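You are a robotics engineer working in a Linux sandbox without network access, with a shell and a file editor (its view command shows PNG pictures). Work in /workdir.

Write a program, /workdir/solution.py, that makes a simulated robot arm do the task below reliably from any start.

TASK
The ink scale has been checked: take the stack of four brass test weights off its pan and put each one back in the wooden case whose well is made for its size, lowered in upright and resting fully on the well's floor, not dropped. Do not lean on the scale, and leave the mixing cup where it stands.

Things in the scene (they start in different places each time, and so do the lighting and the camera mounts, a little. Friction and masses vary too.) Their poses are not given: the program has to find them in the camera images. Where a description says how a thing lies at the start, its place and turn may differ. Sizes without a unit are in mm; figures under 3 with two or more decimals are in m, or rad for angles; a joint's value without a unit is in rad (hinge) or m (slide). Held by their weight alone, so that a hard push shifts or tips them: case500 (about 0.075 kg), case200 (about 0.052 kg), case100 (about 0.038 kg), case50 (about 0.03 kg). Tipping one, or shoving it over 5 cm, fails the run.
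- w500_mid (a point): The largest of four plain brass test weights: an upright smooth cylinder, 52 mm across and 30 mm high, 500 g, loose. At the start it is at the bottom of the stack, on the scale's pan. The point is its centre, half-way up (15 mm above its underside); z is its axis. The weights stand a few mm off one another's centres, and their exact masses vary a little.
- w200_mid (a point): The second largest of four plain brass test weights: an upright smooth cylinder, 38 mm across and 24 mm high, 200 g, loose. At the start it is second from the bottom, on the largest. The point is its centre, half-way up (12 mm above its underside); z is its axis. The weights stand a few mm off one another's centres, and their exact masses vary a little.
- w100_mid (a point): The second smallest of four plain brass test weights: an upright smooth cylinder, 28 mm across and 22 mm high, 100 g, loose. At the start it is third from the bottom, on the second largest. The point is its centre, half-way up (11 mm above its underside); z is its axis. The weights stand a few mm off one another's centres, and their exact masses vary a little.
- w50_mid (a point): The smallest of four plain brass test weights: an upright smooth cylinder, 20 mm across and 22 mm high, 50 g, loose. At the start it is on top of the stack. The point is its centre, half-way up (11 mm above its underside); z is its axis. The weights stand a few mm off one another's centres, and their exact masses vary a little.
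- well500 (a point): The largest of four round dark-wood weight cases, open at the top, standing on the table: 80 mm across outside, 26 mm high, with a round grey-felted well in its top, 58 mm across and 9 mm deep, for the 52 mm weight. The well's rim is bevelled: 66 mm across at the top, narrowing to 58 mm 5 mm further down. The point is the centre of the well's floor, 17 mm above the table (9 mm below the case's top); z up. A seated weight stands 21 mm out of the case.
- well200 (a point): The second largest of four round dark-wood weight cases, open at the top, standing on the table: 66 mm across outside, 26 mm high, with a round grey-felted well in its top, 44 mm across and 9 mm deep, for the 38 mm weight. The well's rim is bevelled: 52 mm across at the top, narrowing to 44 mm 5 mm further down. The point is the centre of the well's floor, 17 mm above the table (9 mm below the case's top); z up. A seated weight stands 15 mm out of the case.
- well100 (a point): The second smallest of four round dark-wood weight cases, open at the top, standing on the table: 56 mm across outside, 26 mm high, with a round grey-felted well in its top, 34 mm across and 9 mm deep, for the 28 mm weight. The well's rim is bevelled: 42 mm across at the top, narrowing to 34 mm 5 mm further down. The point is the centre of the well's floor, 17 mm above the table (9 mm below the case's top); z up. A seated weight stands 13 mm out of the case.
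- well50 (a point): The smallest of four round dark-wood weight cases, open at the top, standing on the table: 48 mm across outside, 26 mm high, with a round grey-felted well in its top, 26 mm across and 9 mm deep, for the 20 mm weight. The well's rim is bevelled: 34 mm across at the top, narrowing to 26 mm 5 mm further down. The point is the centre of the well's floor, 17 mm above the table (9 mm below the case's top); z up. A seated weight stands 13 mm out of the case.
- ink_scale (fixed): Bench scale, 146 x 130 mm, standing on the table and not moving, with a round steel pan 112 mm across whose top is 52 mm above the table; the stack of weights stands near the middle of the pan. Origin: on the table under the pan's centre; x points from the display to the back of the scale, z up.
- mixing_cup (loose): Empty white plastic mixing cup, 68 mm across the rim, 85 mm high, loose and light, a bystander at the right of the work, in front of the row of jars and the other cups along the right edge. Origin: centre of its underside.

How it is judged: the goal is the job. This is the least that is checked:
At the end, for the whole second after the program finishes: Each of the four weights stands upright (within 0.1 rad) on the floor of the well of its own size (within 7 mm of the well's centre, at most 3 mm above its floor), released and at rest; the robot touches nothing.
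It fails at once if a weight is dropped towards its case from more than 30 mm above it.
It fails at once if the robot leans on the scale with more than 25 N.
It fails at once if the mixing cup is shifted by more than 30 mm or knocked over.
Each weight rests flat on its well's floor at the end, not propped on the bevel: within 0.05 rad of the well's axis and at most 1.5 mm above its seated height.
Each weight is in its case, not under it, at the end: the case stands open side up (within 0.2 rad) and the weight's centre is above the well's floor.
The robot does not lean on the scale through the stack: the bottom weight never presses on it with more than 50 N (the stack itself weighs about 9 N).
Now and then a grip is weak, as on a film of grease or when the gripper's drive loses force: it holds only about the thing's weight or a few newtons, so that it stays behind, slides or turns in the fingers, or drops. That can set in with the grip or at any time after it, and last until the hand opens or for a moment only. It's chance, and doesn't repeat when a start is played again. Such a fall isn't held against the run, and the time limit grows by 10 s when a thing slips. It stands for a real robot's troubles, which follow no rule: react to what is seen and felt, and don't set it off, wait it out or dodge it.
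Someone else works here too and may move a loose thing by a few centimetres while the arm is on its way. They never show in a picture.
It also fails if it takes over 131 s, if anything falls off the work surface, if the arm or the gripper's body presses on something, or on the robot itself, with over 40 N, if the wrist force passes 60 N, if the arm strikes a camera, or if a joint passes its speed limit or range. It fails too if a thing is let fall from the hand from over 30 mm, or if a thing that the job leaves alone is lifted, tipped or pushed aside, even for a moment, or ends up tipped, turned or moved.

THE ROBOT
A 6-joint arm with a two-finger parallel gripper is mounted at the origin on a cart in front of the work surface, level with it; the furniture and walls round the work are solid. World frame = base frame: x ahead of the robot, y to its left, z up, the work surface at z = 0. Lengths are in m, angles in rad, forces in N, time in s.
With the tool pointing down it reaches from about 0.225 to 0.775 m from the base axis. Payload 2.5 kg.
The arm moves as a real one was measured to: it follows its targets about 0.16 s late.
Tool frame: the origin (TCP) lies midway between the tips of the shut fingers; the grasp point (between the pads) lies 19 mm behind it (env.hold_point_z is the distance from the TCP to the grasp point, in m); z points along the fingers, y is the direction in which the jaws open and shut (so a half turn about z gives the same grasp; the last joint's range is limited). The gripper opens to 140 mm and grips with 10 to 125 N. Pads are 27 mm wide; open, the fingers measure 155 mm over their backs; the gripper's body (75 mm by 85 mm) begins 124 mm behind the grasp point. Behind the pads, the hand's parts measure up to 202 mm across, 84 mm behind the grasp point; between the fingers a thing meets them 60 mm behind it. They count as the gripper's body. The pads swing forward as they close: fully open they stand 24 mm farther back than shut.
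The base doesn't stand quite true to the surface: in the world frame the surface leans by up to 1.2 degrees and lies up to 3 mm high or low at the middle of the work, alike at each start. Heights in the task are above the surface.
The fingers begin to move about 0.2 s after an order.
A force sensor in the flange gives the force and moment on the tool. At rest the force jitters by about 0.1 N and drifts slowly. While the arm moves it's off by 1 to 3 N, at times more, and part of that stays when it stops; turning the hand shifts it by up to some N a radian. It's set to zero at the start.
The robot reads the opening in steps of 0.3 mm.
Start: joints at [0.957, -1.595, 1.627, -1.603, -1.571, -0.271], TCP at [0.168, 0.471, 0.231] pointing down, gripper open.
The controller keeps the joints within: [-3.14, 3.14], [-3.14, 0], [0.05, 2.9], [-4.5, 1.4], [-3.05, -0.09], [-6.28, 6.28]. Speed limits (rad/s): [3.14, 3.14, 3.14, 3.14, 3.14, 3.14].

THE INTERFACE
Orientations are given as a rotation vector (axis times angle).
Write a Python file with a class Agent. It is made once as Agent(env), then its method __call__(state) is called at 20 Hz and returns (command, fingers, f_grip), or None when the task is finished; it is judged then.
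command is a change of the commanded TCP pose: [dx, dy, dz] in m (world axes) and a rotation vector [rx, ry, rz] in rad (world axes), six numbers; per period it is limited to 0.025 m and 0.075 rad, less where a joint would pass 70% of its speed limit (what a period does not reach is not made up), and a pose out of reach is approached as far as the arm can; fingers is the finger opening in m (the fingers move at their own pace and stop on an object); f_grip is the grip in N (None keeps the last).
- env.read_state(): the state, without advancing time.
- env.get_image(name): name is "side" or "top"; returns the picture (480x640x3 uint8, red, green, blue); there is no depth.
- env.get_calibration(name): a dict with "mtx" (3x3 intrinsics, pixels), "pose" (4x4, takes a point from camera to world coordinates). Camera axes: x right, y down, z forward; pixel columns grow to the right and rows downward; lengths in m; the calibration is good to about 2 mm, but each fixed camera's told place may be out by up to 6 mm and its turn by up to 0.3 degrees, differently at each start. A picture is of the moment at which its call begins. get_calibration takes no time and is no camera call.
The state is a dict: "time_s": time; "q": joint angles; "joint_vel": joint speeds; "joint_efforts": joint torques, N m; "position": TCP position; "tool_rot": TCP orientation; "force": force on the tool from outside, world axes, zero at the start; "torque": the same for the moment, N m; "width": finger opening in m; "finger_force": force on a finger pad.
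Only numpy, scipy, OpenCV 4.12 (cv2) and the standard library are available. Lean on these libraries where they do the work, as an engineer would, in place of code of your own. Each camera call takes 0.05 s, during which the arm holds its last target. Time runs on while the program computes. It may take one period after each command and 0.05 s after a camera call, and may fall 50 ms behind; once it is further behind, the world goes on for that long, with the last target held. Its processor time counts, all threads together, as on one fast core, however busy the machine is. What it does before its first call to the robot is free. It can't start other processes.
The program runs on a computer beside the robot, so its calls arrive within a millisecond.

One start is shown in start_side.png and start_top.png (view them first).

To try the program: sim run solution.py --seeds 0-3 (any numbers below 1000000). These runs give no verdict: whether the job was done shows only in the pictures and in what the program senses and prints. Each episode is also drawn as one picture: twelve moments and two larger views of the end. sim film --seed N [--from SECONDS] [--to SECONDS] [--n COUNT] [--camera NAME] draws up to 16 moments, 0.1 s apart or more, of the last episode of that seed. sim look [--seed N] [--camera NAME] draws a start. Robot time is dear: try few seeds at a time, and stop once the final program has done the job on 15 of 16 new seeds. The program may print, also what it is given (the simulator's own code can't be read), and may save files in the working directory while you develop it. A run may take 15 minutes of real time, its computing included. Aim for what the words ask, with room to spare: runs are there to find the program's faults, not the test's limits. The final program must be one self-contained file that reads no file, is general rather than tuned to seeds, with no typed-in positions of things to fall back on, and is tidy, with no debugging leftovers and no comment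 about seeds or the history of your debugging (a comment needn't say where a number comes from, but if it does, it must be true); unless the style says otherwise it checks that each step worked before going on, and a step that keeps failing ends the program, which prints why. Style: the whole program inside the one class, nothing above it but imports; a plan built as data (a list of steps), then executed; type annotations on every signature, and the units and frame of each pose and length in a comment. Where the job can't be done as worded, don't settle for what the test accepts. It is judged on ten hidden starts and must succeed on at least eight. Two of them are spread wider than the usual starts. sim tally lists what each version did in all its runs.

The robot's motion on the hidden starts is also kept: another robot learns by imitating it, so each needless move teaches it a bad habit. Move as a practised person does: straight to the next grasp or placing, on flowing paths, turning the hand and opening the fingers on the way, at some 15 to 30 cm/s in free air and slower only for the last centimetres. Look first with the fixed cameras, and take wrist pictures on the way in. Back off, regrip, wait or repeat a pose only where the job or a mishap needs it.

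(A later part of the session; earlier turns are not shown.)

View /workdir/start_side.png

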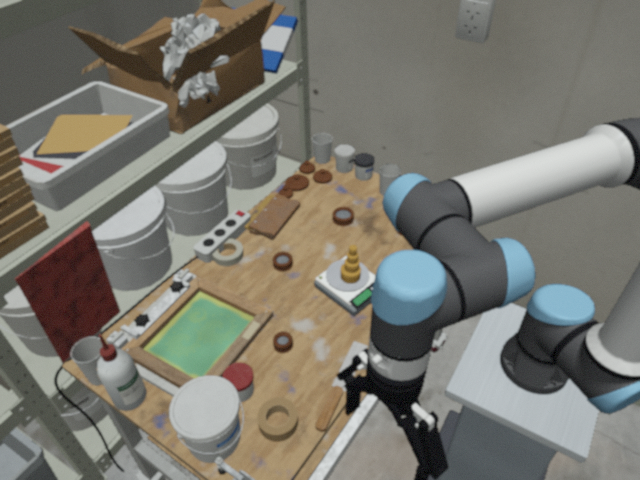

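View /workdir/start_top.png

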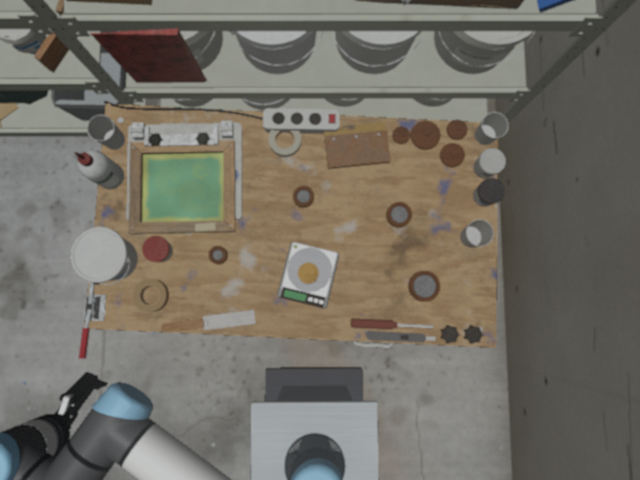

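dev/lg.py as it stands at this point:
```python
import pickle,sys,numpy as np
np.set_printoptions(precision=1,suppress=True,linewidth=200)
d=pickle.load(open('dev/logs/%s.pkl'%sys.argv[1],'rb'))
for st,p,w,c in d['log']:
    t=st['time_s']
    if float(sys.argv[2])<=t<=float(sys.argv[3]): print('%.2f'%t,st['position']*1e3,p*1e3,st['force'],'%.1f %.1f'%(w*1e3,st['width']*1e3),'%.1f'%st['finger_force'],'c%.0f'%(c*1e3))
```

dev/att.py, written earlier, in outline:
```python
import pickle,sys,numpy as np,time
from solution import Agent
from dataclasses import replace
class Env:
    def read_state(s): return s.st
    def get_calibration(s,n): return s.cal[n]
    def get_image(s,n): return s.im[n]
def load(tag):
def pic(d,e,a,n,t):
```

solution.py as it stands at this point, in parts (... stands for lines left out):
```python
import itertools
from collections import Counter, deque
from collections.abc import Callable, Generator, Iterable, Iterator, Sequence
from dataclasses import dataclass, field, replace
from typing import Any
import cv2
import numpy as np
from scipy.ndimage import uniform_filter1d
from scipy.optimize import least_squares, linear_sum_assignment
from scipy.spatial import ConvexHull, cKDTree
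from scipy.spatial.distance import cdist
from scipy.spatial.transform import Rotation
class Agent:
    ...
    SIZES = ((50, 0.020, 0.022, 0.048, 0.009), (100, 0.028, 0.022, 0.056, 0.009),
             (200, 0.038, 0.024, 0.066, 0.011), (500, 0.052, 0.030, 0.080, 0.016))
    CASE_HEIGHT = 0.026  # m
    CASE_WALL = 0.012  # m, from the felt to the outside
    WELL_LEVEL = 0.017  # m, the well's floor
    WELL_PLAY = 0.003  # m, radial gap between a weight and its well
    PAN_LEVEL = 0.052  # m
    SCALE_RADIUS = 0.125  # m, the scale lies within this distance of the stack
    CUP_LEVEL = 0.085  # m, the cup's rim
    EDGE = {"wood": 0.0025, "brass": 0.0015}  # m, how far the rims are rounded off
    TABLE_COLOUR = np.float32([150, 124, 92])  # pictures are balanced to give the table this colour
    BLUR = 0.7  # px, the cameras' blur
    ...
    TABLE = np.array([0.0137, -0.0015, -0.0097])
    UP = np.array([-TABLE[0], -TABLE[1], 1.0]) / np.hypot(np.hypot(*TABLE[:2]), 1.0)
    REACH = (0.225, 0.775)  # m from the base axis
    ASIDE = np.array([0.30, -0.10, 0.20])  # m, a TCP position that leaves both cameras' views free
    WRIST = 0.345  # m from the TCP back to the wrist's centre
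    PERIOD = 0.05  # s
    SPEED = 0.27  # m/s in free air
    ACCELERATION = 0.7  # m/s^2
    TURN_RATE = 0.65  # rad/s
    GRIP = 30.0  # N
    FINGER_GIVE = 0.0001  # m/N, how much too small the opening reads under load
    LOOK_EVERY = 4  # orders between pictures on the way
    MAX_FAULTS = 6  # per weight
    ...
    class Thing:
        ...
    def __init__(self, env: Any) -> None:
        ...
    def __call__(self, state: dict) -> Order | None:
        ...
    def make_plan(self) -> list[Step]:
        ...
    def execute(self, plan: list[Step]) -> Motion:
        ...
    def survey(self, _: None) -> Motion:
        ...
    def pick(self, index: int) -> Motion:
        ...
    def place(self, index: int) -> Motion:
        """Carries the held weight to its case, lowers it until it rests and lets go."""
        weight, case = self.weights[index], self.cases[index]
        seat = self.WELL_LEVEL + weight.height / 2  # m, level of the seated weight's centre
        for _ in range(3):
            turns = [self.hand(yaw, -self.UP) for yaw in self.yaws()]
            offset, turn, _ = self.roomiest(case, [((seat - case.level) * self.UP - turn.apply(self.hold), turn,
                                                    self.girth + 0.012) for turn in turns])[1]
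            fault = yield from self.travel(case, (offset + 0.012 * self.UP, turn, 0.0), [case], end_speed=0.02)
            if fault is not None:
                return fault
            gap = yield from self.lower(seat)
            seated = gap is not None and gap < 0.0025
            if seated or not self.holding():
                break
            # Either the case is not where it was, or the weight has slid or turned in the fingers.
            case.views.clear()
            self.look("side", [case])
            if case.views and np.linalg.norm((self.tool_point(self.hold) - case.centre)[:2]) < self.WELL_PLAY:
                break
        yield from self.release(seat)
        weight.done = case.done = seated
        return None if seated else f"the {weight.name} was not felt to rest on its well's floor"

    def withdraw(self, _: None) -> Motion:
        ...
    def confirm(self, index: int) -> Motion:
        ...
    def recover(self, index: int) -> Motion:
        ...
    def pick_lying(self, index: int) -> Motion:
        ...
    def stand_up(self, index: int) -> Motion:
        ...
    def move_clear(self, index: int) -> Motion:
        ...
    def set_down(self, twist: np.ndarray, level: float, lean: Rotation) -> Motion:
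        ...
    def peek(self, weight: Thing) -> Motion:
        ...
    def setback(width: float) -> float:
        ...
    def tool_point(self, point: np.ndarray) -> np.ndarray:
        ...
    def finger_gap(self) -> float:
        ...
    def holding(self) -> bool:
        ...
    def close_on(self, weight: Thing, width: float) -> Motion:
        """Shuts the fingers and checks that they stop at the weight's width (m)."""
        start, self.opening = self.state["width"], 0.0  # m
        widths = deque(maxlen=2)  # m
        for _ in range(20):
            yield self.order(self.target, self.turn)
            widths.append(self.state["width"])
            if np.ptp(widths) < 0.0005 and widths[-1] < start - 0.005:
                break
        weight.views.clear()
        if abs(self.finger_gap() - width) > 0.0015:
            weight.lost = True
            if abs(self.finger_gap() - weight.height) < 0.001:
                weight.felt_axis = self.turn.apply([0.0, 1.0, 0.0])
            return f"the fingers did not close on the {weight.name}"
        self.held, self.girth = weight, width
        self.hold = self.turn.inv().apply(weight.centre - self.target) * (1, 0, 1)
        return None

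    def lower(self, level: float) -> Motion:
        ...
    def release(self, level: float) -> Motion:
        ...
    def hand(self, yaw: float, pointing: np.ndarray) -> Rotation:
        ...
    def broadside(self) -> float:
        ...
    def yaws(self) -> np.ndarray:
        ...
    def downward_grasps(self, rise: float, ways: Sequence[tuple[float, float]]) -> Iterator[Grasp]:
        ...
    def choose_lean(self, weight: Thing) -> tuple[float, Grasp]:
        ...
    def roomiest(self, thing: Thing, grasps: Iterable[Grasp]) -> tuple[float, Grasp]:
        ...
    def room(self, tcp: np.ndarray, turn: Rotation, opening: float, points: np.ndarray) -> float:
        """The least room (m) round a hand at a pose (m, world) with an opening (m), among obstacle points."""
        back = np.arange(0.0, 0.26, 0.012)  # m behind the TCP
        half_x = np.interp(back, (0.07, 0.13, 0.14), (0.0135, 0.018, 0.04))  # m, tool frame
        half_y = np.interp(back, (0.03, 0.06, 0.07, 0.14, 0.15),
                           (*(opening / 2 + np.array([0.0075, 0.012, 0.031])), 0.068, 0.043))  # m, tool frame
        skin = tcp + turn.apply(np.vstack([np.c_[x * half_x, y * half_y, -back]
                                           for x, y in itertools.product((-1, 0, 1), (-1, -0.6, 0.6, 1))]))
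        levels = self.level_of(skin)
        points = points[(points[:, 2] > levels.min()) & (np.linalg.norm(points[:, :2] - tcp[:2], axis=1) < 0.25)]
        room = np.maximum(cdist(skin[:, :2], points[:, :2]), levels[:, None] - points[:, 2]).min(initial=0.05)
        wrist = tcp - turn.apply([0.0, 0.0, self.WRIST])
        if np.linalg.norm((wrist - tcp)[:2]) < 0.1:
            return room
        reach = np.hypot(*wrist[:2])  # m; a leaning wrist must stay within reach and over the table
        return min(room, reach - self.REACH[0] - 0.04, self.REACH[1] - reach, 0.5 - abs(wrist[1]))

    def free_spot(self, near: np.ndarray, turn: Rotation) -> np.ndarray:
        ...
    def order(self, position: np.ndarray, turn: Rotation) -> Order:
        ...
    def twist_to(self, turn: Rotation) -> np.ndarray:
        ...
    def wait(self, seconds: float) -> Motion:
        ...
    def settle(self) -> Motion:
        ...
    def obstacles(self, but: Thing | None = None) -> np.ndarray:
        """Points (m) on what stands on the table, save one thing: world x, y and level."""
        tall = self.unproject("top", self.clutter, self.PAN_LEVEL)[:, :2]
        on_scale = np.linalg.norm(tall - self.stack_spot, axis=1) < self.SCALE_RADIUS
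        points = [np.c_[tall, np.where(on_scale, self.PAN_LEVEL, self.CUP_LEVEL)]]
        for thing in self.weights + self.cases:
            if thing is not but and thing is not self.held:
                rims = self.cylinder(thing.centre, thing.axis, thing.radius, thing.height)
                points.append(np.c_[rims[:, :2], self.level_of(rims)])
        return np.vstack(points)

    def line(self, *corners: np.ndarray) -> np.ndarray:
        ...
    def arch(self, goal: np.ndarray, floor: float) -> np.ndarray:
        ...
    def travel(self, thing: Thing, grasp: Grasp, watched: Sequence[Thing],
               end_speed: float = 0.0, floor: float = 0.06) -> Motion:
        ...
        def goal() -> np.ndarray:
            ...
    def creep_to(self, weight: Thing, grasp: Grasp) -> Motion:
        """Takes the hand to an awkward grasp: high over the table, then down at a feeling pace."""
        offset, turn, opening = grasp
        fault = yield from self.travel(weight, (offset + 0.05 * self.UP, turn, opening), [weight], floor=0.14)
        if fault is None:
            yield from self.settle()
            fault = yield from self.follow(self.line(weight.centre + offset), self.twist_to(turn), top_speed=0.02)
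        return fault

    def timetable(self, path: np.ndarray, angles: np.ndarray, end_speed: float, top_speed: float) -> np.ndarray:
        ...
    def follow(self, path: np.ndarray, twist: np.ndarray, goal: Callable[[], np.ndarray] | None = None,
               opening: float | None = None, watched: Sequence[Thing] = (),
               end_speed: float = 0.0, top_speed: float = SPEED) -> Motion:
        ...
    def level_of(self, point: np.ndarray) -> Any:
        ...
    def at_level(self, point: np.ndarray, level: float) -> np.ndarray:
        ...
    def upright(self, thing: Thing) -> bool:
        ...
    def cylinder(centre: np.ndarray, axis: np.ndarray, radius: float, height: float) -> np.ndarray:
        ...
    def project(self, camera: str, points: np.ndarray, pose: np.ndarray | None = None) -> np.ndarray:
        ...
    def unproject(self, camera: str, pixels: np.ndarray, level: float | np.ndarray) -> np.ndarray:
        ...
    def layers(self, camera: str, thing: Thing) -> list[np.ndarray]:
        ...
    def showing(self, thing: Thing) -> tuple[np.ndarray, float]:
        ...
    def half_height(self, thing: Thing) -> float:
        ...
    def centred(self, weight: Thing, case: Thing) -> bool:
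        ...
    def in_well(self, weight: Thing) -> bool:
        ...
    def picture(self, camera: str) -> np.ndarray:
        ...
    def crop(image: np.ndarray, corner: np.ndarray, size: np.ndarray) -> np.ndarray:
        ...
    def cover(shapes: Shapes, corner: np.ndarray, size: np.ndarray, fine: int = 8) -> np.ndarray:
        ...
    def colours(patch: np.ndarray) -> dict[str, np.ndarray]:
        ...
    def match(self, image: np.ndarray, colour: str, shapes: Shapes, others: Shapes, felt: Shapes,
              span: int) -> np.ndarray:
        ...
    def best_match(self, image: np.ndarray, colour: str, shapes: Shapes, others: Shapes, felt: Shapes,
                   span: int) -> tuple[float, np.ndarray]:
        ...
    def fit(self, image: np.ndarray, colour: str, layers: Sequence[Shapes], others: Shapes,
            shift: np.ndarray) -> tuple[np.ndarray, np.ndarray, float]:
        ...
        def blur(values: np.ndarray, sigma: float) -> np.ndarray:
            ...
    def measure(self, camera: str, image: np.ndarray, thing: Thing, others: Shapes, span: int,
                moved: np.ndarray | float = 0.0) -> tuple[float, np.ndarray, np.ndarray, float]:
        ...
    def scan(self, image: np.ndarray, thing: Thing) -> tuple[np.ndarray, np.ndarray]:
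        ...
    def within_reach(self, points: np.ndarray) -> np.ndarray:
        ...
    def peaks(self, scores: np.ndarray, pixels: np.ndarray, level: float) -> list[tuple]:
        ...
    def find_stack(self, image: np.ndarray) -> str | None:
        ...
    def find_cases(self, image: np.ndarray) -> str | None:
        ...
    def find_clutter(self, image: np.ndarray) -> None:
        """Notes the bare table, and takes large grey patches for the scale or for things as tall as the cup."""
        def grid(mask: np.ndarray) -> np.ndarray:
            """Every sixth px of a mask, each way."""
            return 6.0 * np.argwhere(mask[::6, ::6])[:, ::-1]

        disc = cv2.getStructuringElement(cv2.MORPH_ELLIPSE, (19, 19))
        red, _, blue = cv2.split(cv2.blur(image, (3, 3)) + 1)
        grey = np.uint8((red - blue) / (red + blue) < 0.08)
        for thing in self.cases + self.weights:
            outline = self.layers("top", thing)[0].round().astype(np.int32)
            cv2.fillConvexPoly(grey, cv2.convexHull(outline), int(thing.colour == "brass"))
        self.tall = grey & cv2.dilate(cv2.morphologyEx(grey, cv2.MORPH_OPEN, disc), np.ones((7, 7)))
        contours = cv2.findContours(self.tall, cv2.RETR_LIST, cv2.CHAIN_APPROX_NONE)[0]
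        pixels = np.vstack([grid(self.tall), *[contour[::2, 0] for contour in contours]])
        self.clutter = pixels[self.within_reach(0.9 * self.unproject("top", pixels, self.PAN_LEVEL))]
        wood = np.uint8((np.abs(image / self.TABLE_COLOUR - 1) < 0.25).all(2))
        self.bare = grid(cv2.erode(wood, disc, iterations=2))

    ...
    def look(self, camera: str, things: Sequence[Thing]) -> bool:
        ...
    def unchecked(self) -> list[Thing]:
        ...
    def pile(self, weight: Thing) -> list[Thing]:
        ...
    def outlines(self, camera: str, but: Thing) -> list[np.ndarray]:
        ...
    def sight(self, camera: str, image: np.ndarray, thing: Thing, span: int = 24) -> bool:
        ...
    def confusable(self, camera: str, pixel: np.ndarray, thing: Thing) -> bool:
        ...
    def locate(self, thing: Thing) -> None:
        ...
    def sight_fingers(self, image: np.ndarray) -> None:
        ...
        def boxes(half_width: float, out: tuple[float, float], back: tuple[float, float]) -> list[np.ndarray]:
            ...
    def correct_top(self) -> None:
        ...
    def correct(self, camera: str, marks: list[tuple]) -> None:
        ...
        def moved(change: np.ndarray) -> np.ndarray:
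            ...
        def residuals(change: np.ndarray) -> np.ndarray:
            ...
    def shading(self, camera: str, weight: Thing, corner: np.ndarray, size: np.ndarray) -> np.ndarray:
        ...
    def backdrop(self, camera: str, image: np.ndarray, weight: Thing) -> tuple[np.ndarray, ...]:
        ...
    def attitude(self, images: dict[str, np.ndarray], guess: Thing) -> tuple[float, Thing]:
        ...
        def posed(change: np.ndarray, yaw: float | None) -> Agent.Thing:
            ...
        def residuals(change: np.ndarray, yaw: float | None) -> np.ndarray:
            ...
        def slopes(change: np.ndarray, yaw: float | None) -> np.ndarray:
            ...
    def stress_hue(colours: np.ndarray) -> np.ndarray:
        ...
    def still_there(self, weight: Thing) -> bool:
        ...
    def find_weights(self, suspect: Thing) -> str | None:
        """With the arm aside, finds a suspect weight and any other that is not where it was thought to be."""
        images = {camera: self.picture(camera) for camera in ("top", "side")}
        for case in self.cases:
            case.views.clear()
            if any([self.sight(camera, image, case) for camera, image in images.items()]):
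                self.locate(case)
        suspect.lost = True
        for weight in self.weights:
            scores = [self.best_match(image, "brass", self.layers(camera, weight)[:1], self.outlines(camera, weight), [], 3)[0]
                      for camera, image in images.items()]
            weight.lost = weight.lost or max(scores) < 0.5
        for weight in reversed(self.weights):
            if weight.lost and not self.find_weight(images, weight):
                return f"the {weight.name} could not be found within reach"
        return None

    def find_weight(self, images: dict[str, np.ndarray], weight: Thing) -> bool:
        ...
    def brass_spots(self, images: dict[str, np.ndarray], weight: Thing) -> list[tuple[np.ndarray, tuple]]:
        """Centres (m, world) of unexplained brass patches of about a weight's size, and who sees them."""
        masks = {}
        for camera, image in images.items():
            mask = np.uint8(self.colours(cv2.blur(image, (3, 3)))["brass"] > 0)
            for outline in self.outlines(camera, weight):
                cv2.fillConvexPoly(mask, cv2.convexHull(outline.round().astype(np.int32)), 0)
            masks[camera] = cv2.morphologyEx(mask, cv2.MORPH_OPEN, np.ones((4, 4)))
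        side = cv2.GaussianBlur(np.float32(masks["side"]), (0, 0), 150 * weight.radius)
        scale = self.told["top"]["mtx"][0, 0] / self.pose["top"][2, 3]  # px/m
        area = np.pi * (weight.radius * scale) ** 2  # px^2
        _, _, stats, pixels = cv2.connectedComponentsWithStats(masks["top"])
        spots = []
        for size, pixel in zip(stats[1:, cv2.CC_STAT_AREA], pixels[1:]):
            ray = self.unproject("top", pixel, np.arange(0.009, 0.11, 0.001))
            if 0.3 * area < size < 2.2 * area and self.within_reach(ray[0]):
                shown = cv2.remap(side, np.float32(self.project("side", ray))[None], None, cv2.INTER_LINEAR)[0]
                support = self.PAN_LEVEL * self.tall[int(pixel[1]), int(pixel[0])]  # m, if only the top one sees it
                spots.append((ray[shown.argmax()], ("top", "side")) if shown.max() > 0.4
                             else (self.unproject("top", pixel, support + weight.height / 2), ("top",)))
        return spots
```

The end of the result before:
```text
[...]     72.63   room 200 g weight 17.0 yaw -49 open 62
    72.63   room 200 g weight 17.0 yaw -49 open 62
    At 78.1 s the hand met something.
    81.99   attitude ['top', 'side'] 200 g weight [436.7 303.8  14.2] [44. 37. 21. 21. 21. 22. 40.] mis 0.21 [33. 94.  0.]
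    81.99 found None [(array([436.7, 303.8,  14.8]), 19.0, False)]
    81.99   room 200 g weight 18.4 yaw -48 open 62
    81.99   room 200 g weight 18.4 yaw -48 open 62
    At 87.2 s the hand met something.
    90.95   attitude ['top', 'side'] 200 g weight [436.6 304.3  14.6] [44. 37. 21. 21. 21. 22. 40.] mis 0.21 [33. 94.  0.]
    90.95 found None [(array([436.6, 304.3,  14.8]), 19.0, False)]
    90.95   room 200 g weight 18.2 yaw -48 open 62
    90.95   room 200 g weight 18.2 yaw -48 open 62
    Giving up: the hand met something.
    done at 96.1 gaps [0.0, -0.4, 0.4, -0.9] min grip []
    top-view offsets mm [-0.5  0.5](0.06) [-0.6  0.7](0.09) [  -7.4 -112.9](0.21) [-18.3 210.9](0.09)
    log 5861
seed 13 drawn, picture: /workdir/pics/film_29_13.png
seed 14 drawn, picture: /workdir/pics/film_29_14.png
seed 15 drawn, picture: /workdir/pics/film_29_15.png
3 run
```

```bash
cd /workdir; python3 dev/lg.py 4321 12.2 12.6; python3 dev/lg.py 5861 59.6 60.0; python3 - <<'E'
import pickle,cv2,numpy as np
o=[]
for tag,tt,P in (('4321',6.9,(.617,.012,.01)),('5861',54.55,(.436,.3,.01)),('7337',17.4,(.53,-.05,.01)),('5610',45.3,(.567,-.207,.03))):
  d=pickle.load(open('dev/logs/%s.pkl'%tag,'rb'));r=[]
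  for cam in('top','side'):
    n,st,im=min((f for f in d['fr'] if f[0]==cam),key=lambda f:abs(f[1]['time_s']-tt));K,T=d['cal'][n]['mtx'],d['pose'][n];p=K@T[:3,:3].T@(P-T[:3,3]);u=p[:2]/p[2]
    r.append(cv2.resize(cv2.getRectSubPix(im,(90,90),(round(u[0])+.5,round(u[1])+.5)),None,fx=5,fy=5,interpolation=cv2.INTER_CUBIC))
  o.append(np.vstack(r))
cv2.imwrite('dev/s.png',np.hstack(o)[...,::-1])
E
```

View /workdir/dev/s.png

```text
12.22 [614.7   5.5  27.7] [614.7   5.5  23.9] [0.2 0.8 0.5] 32.0 31.9 0.0 c0
12.27 [614.7   5.5  26.7] [614.8   5.5  22.9] [0.3 0.3 0.3] 32.0 31.9 0.0 c0
12.32 [614.7   5.5  25.8] [614.8   5.5  21.9] [0.1 0.7 0.5] 32.0 31.9 0.0 c0
12.37 [614.8   5.5  24.8] [614.8   5.5  20.9] [0.4 0.7 0.3] 32.0 31.9 0.0 c1
12.42 [614.8   5.5  23.7] [614.8   5.5  19.9] [0.1 1.  0.9] 32.0 31.9 0.2 c0
12.47 [614.9   5.5  22.8] [615.    5.5  25.8] [-0.5  0.9  5.5] 32.0 31.9 2.1 c0
12.52 [615.1   5.4  22.2] [615.    5.5  25.8] [-2.   0.7  9.8] 44.0 31.9 4.3 c0
12.57 [615.1   5.4  22.4] [615.    5.5  25.8] [-0.3  1.   2.1] 44.0 31.9 1.1 c0
59.61 [436.7 302.8  35.3] [436.7 302.8  31.3] [-1.6 -3.3 -1.1] 62.0 62.1 0.0 c0
59.66 [436.7 302.8  34.3] [436.7 302.8  30.3] [-1.5 -3.3 -0.6] 62.0 62.1 0.0 c0
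59.71 [436.7 302.8  33.3] [436.7 302.8  29.3] [-1.5 -3.1 -0.5] 62.0 62.1 0.0 c0
59.76 [436.7 302.8  32.3] [436.8 302.8  28.3] [-1.7 -3.   0.1] 62.0 62.1 0.7 c0
59.81 [437.  303.   31.7] [437.2 303.1  35. ] [-3.9 -4.4  8.5] 62.0 62.1 4.7 c0
59.86 [437.4 303.2  31.4] [437.2 303.1  35. ] [-4.7 -4.8 14.9] 62.0 62.1 7.9 c0
59.91 [437.4 303.3  31.7] [437.2 303.1  35. ] [-2.7 -2.1  6.1] 62.0 62.1 3.7 c0
59.96 [437.2 303.1  32.5] [437.2 303.1  35. ] [-1.2 -3.  -0.7] 62.0 62.1 0.2 c0
```

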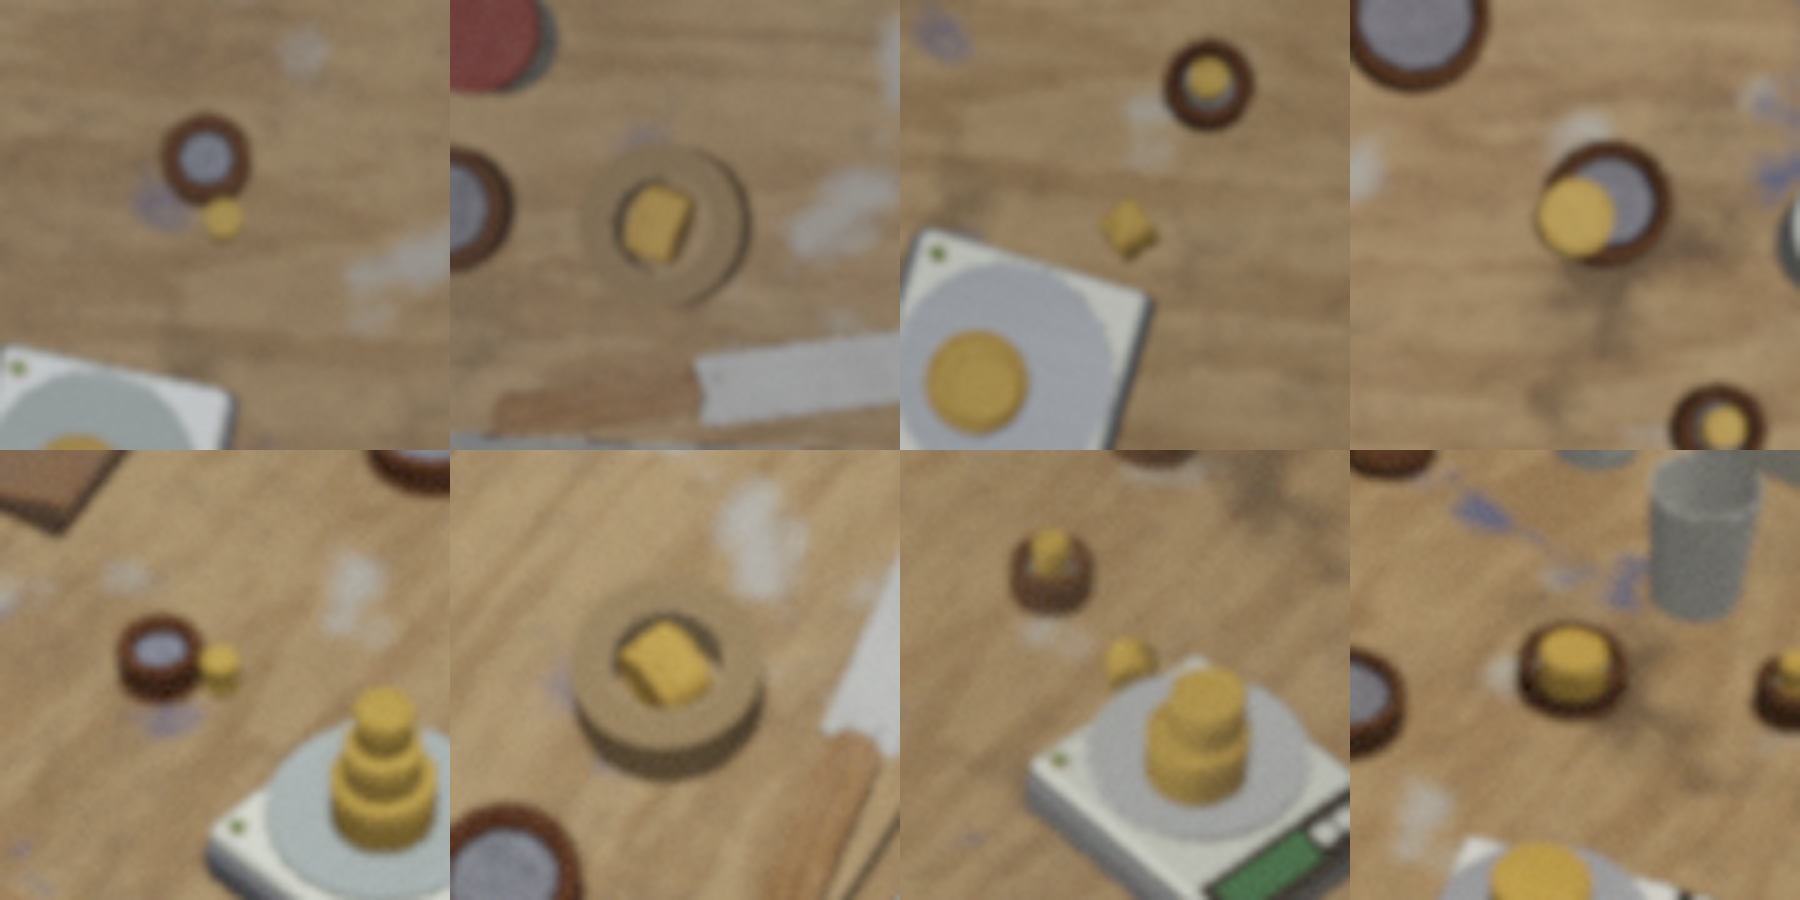

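```bash
cd /workdir; python3 - <<'E'
s=open('solution.py').read()
def rep(a,b):
    global s
    assert s.count(a)==1,(s.count(a),a); s=s.replace(a,b)
def between(a,b,new):
    global s
    i=s.index(a);j=s.index(b,i) if b else len(s);s=s[:i]+new+s[j:]
rep('''                rims = self.cylinder(thing.centre, thing.axis, thing.radius, thing.height)
                points.append(np.c_[rims[:, :2], self.level_of(rims)])
''','''                rims = self.cylinder(thing.centre, thing.axis, thing.radius, thing.height)[::2] - thing.centre
                plan = thing.centre[:2] + np.vstack([share * rims[:, :2] for share in (1.0, 0.85, 0.65, 0.35)])
                points.append(np.c_[plan, np.full(len(plan), thing.level + self.half_height(thing))])
''')
rep("self.cylinder(thing.centre, thing.axis, thing.radius, thing.height)[::2] - thing.centre","self.cylinder(np.zeros(3), thing.axis, thing.radius, thing.height)[32 * self.upright(thing):]")
rep("itertools.product((-1, 0, 1), (-1, -0.6, 0.6, 1))","itertools.product((-1, -0.4, 0.4, 1), (-1, -0.6, 0.6, 1))")
rep('''        def grid(mask: np.ndarray) -> np.ndarray:
            """Every sixth px of a mask, each way."""
            return 6.0 * np.argwhere(mask[::6, ::6])[:, ::-1]
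''','''        def grid(mask: np.ndarray, stride: int) -> np.ndarray:
            """Every so many px of a mask, each way."""
            return float(stride) * np.argwhere(mask[::stride, ::stride])[:, ::-1]
''')
rep("grid(self.tall)","grid(self.tall, 4)");rep("iterations=2))","iterations=2), 6)")
rep('''        grey = np.uint8((red - blue) / (red + blue) < 0.08)
''','''        grey = np.uint8(((red - blue) / (red + blue) < 0.08) | (red > 1.9 * green))  # or bright red
''')
rep("        red, _, blue = cv2.split(cv2.blur","        red, green, blue = cv2.split(cv2.blur")
rep("(offset + 0.05 * self.UP, turn, opening), [weight], floor","(offset + 0.05 * self.UP, turn, opening), [], floor")
rep('''            if abs(self.finger_gap() - weight.height) < 0.001:
''','''            if width != weight.height and abs(self.finger_gap() - weight.height) < 0.002:
''')
rep('''            case.views.clear()
            self.look("side", [case])
''','''            case.views, case.done = {}, True  # the weight hides the felt
            self.look("side", [case])
            case.done = False
''')
between("                support = self.PAN_LEVEL * self.tall","",'''                centre, cameras = ray[shown.argmax()], ("top", "side")
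                support = self.PAN_LEVEL * self.tall[int(pixel[1]), int(pixel[0])]  # m, its level as seen from the top
                resting = self.unproject("top", pixel, support + weight.height / 2)
                if shown.max() < 0.4 or self.screened(resting - weight.height / 2 * self.UP, weight):
                    centre, cameras = resting, ("top",)
                spots.append((centre, cameras))
        return spots

    def screened(self, foot: np.ndarray, weight: Thing) -> bool:
        """Whether something taller than a case stands between a weight's foot (m, world) and the side camera."""
        ray = foot + np.linspace(0.01, 0.12, 30)[:, None] * (self.pose["side"][:3, 3] - foot)
        points = self.obstacles(weight)
        points = points[points[:, 2] > self.PAN_LEVEL - 0.001]
        close = cdist(ray[:, :2], points[:, :2]) < weight.radius
        return bool((close & (self.level_of(ray)[:, None] < points[:, 2] - 0.005)).any())
''')
open('solution.py','w').write(s)
E
cat > dev/att2.py <<'E'
from att import *
for tag,k in(('7337',1),('4321',0),('5610',2),('5861',0),('5861',2),('5391',0),('5391',1),('5391',2),('9902',0),('9902',1),('9277',2)):
    d,e,a=load(tag);t,i,S=d['snaps'][k]
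    for x,(c,l,ax,dn) in zip(a.weights+a.cases,S):x.centre,x.level,x.axis,x.done=c,l,ax,dn;x.views={}
    for n in('top','side'):pic(d,e,a,n,t+.02)
    w=a.weights[i];r=a.find_weights(w);print(tag,w.name,r,w.centre*1e3,'%.1f'%(w.level*1e3),w.axis.round(2),a.costs,[s[0].__name__ for s in a.make_plan()[:2]])
    if a.upright(w):
        t0=time.process_time();rm,g=a.roomiest(w,a.downward_grasps(.002,[(y,2*w.radius) for y in a.yaws()]));print('    room %.1f'%(rm*1e3),g[0]*1e3,g[1].apply([0,1,0]),g[2],time.process_time()-t0)
E
python3 dev/att2.py
```

```text
7337 100 g weight None [527.012 -52.606  11.599] 14.0 [-0.58  0.82 -0.01] [0.582 0.601 0.53  0.589 0.477 0.476 0.476] ['pick_lying', 'stand_up']
4321 50 g weight None [617.911  11.765   9.748] 11.0 [-0.01  0.    1.  ] [0.21  0.285 0.271 0.27  0.241 0.239 0.246] ['pick', 'place']
    room 5.0 [-5.801 -1.626  1.923] [ 0.271 -0.962  0.005] 0.032 0.265956933
5610 200 g weight None [ 567.754 -207.879   32.055] 33.7 [-0.01  0.    1.  ] [0.171 0.275 0.281 0.279 0.269 0.279 0.283] ['pick', 'place']
    room 50.0 [-0.027  0.003  2.   ] [0.896 0.444 0.012] 0.062 0.0025875909999997226
5861 50 g weight None [518.088 -94.375   7.539] 10.0 [-0.26  0.97 -0.01] [0.306 0.375 0.371 0.259 0.259 0.259 0.278] ['move_clear']
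5861 100 g weight None [626.773  -3.514  25.915] 27.0 [-0.01  0.    1.  ] [0.294 0.32  0.319 0.335 0.327 0.319 0.32 ] ['pick', 'place']
    room 50.0 [-0.027  0.003  2.   ] [0.881 0.472 0.011] 0.052000000000000005 0.002816292000000331
5391 50 g weight None [490.841 167.834   6.773] 10.0 [ 0.05  1.   -0.  ] [0.213 0.26  0.258 0.139 0.138 0.139 0.308] ['pick_lying', 'stand_up']
5391 100 g weight None [641.483 -99.405  10.237] 11.0 [-0.01  0.    1.  ] [0.124 0.193 0.187 0.181 0.196 0.185 0.183] ['pick', 'place']
    room 7.6 [-3.182 -5.101  1.964] [ 0.851 -0.526  0.012] 0.04 0.08357818200000011
5391 200 g weight None [591.679   0.382  17.405] 19.0 [-0.94  0.33 -0.01] [0.299 0.099 0.31  0.329 0.27  0.099 0.099] ['pick_lying', 'stand_up']
9902 50 g weight None [ 428.918 -219.772    6.506] 10.0 [0.2  0.98 0.  ] [0.371 0.427 0.29  0.29  0.289 0.29  0.46 ] ['pick_lying', 'stand_up']
9902 100 g weight None [ 551.743 -140.858   12.07 ] 14.0 [-0.66  0.75 -0.01] [0.237 0.156 0.127 0.117 0.102 0.067 0.069] ['move_clear']
9277 200 g weight None [498.875 157.169  24.718] 27.8 [-0.01  0.    1.  ] [0.169 0.245 0.244 0.248 0.265 0.28  0.277] ['pick', 'place']
    room 49.8 [-0.027  0.003  2.   ] [0.88  0.476 0.011] 0.062 0.003229371000000647
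```

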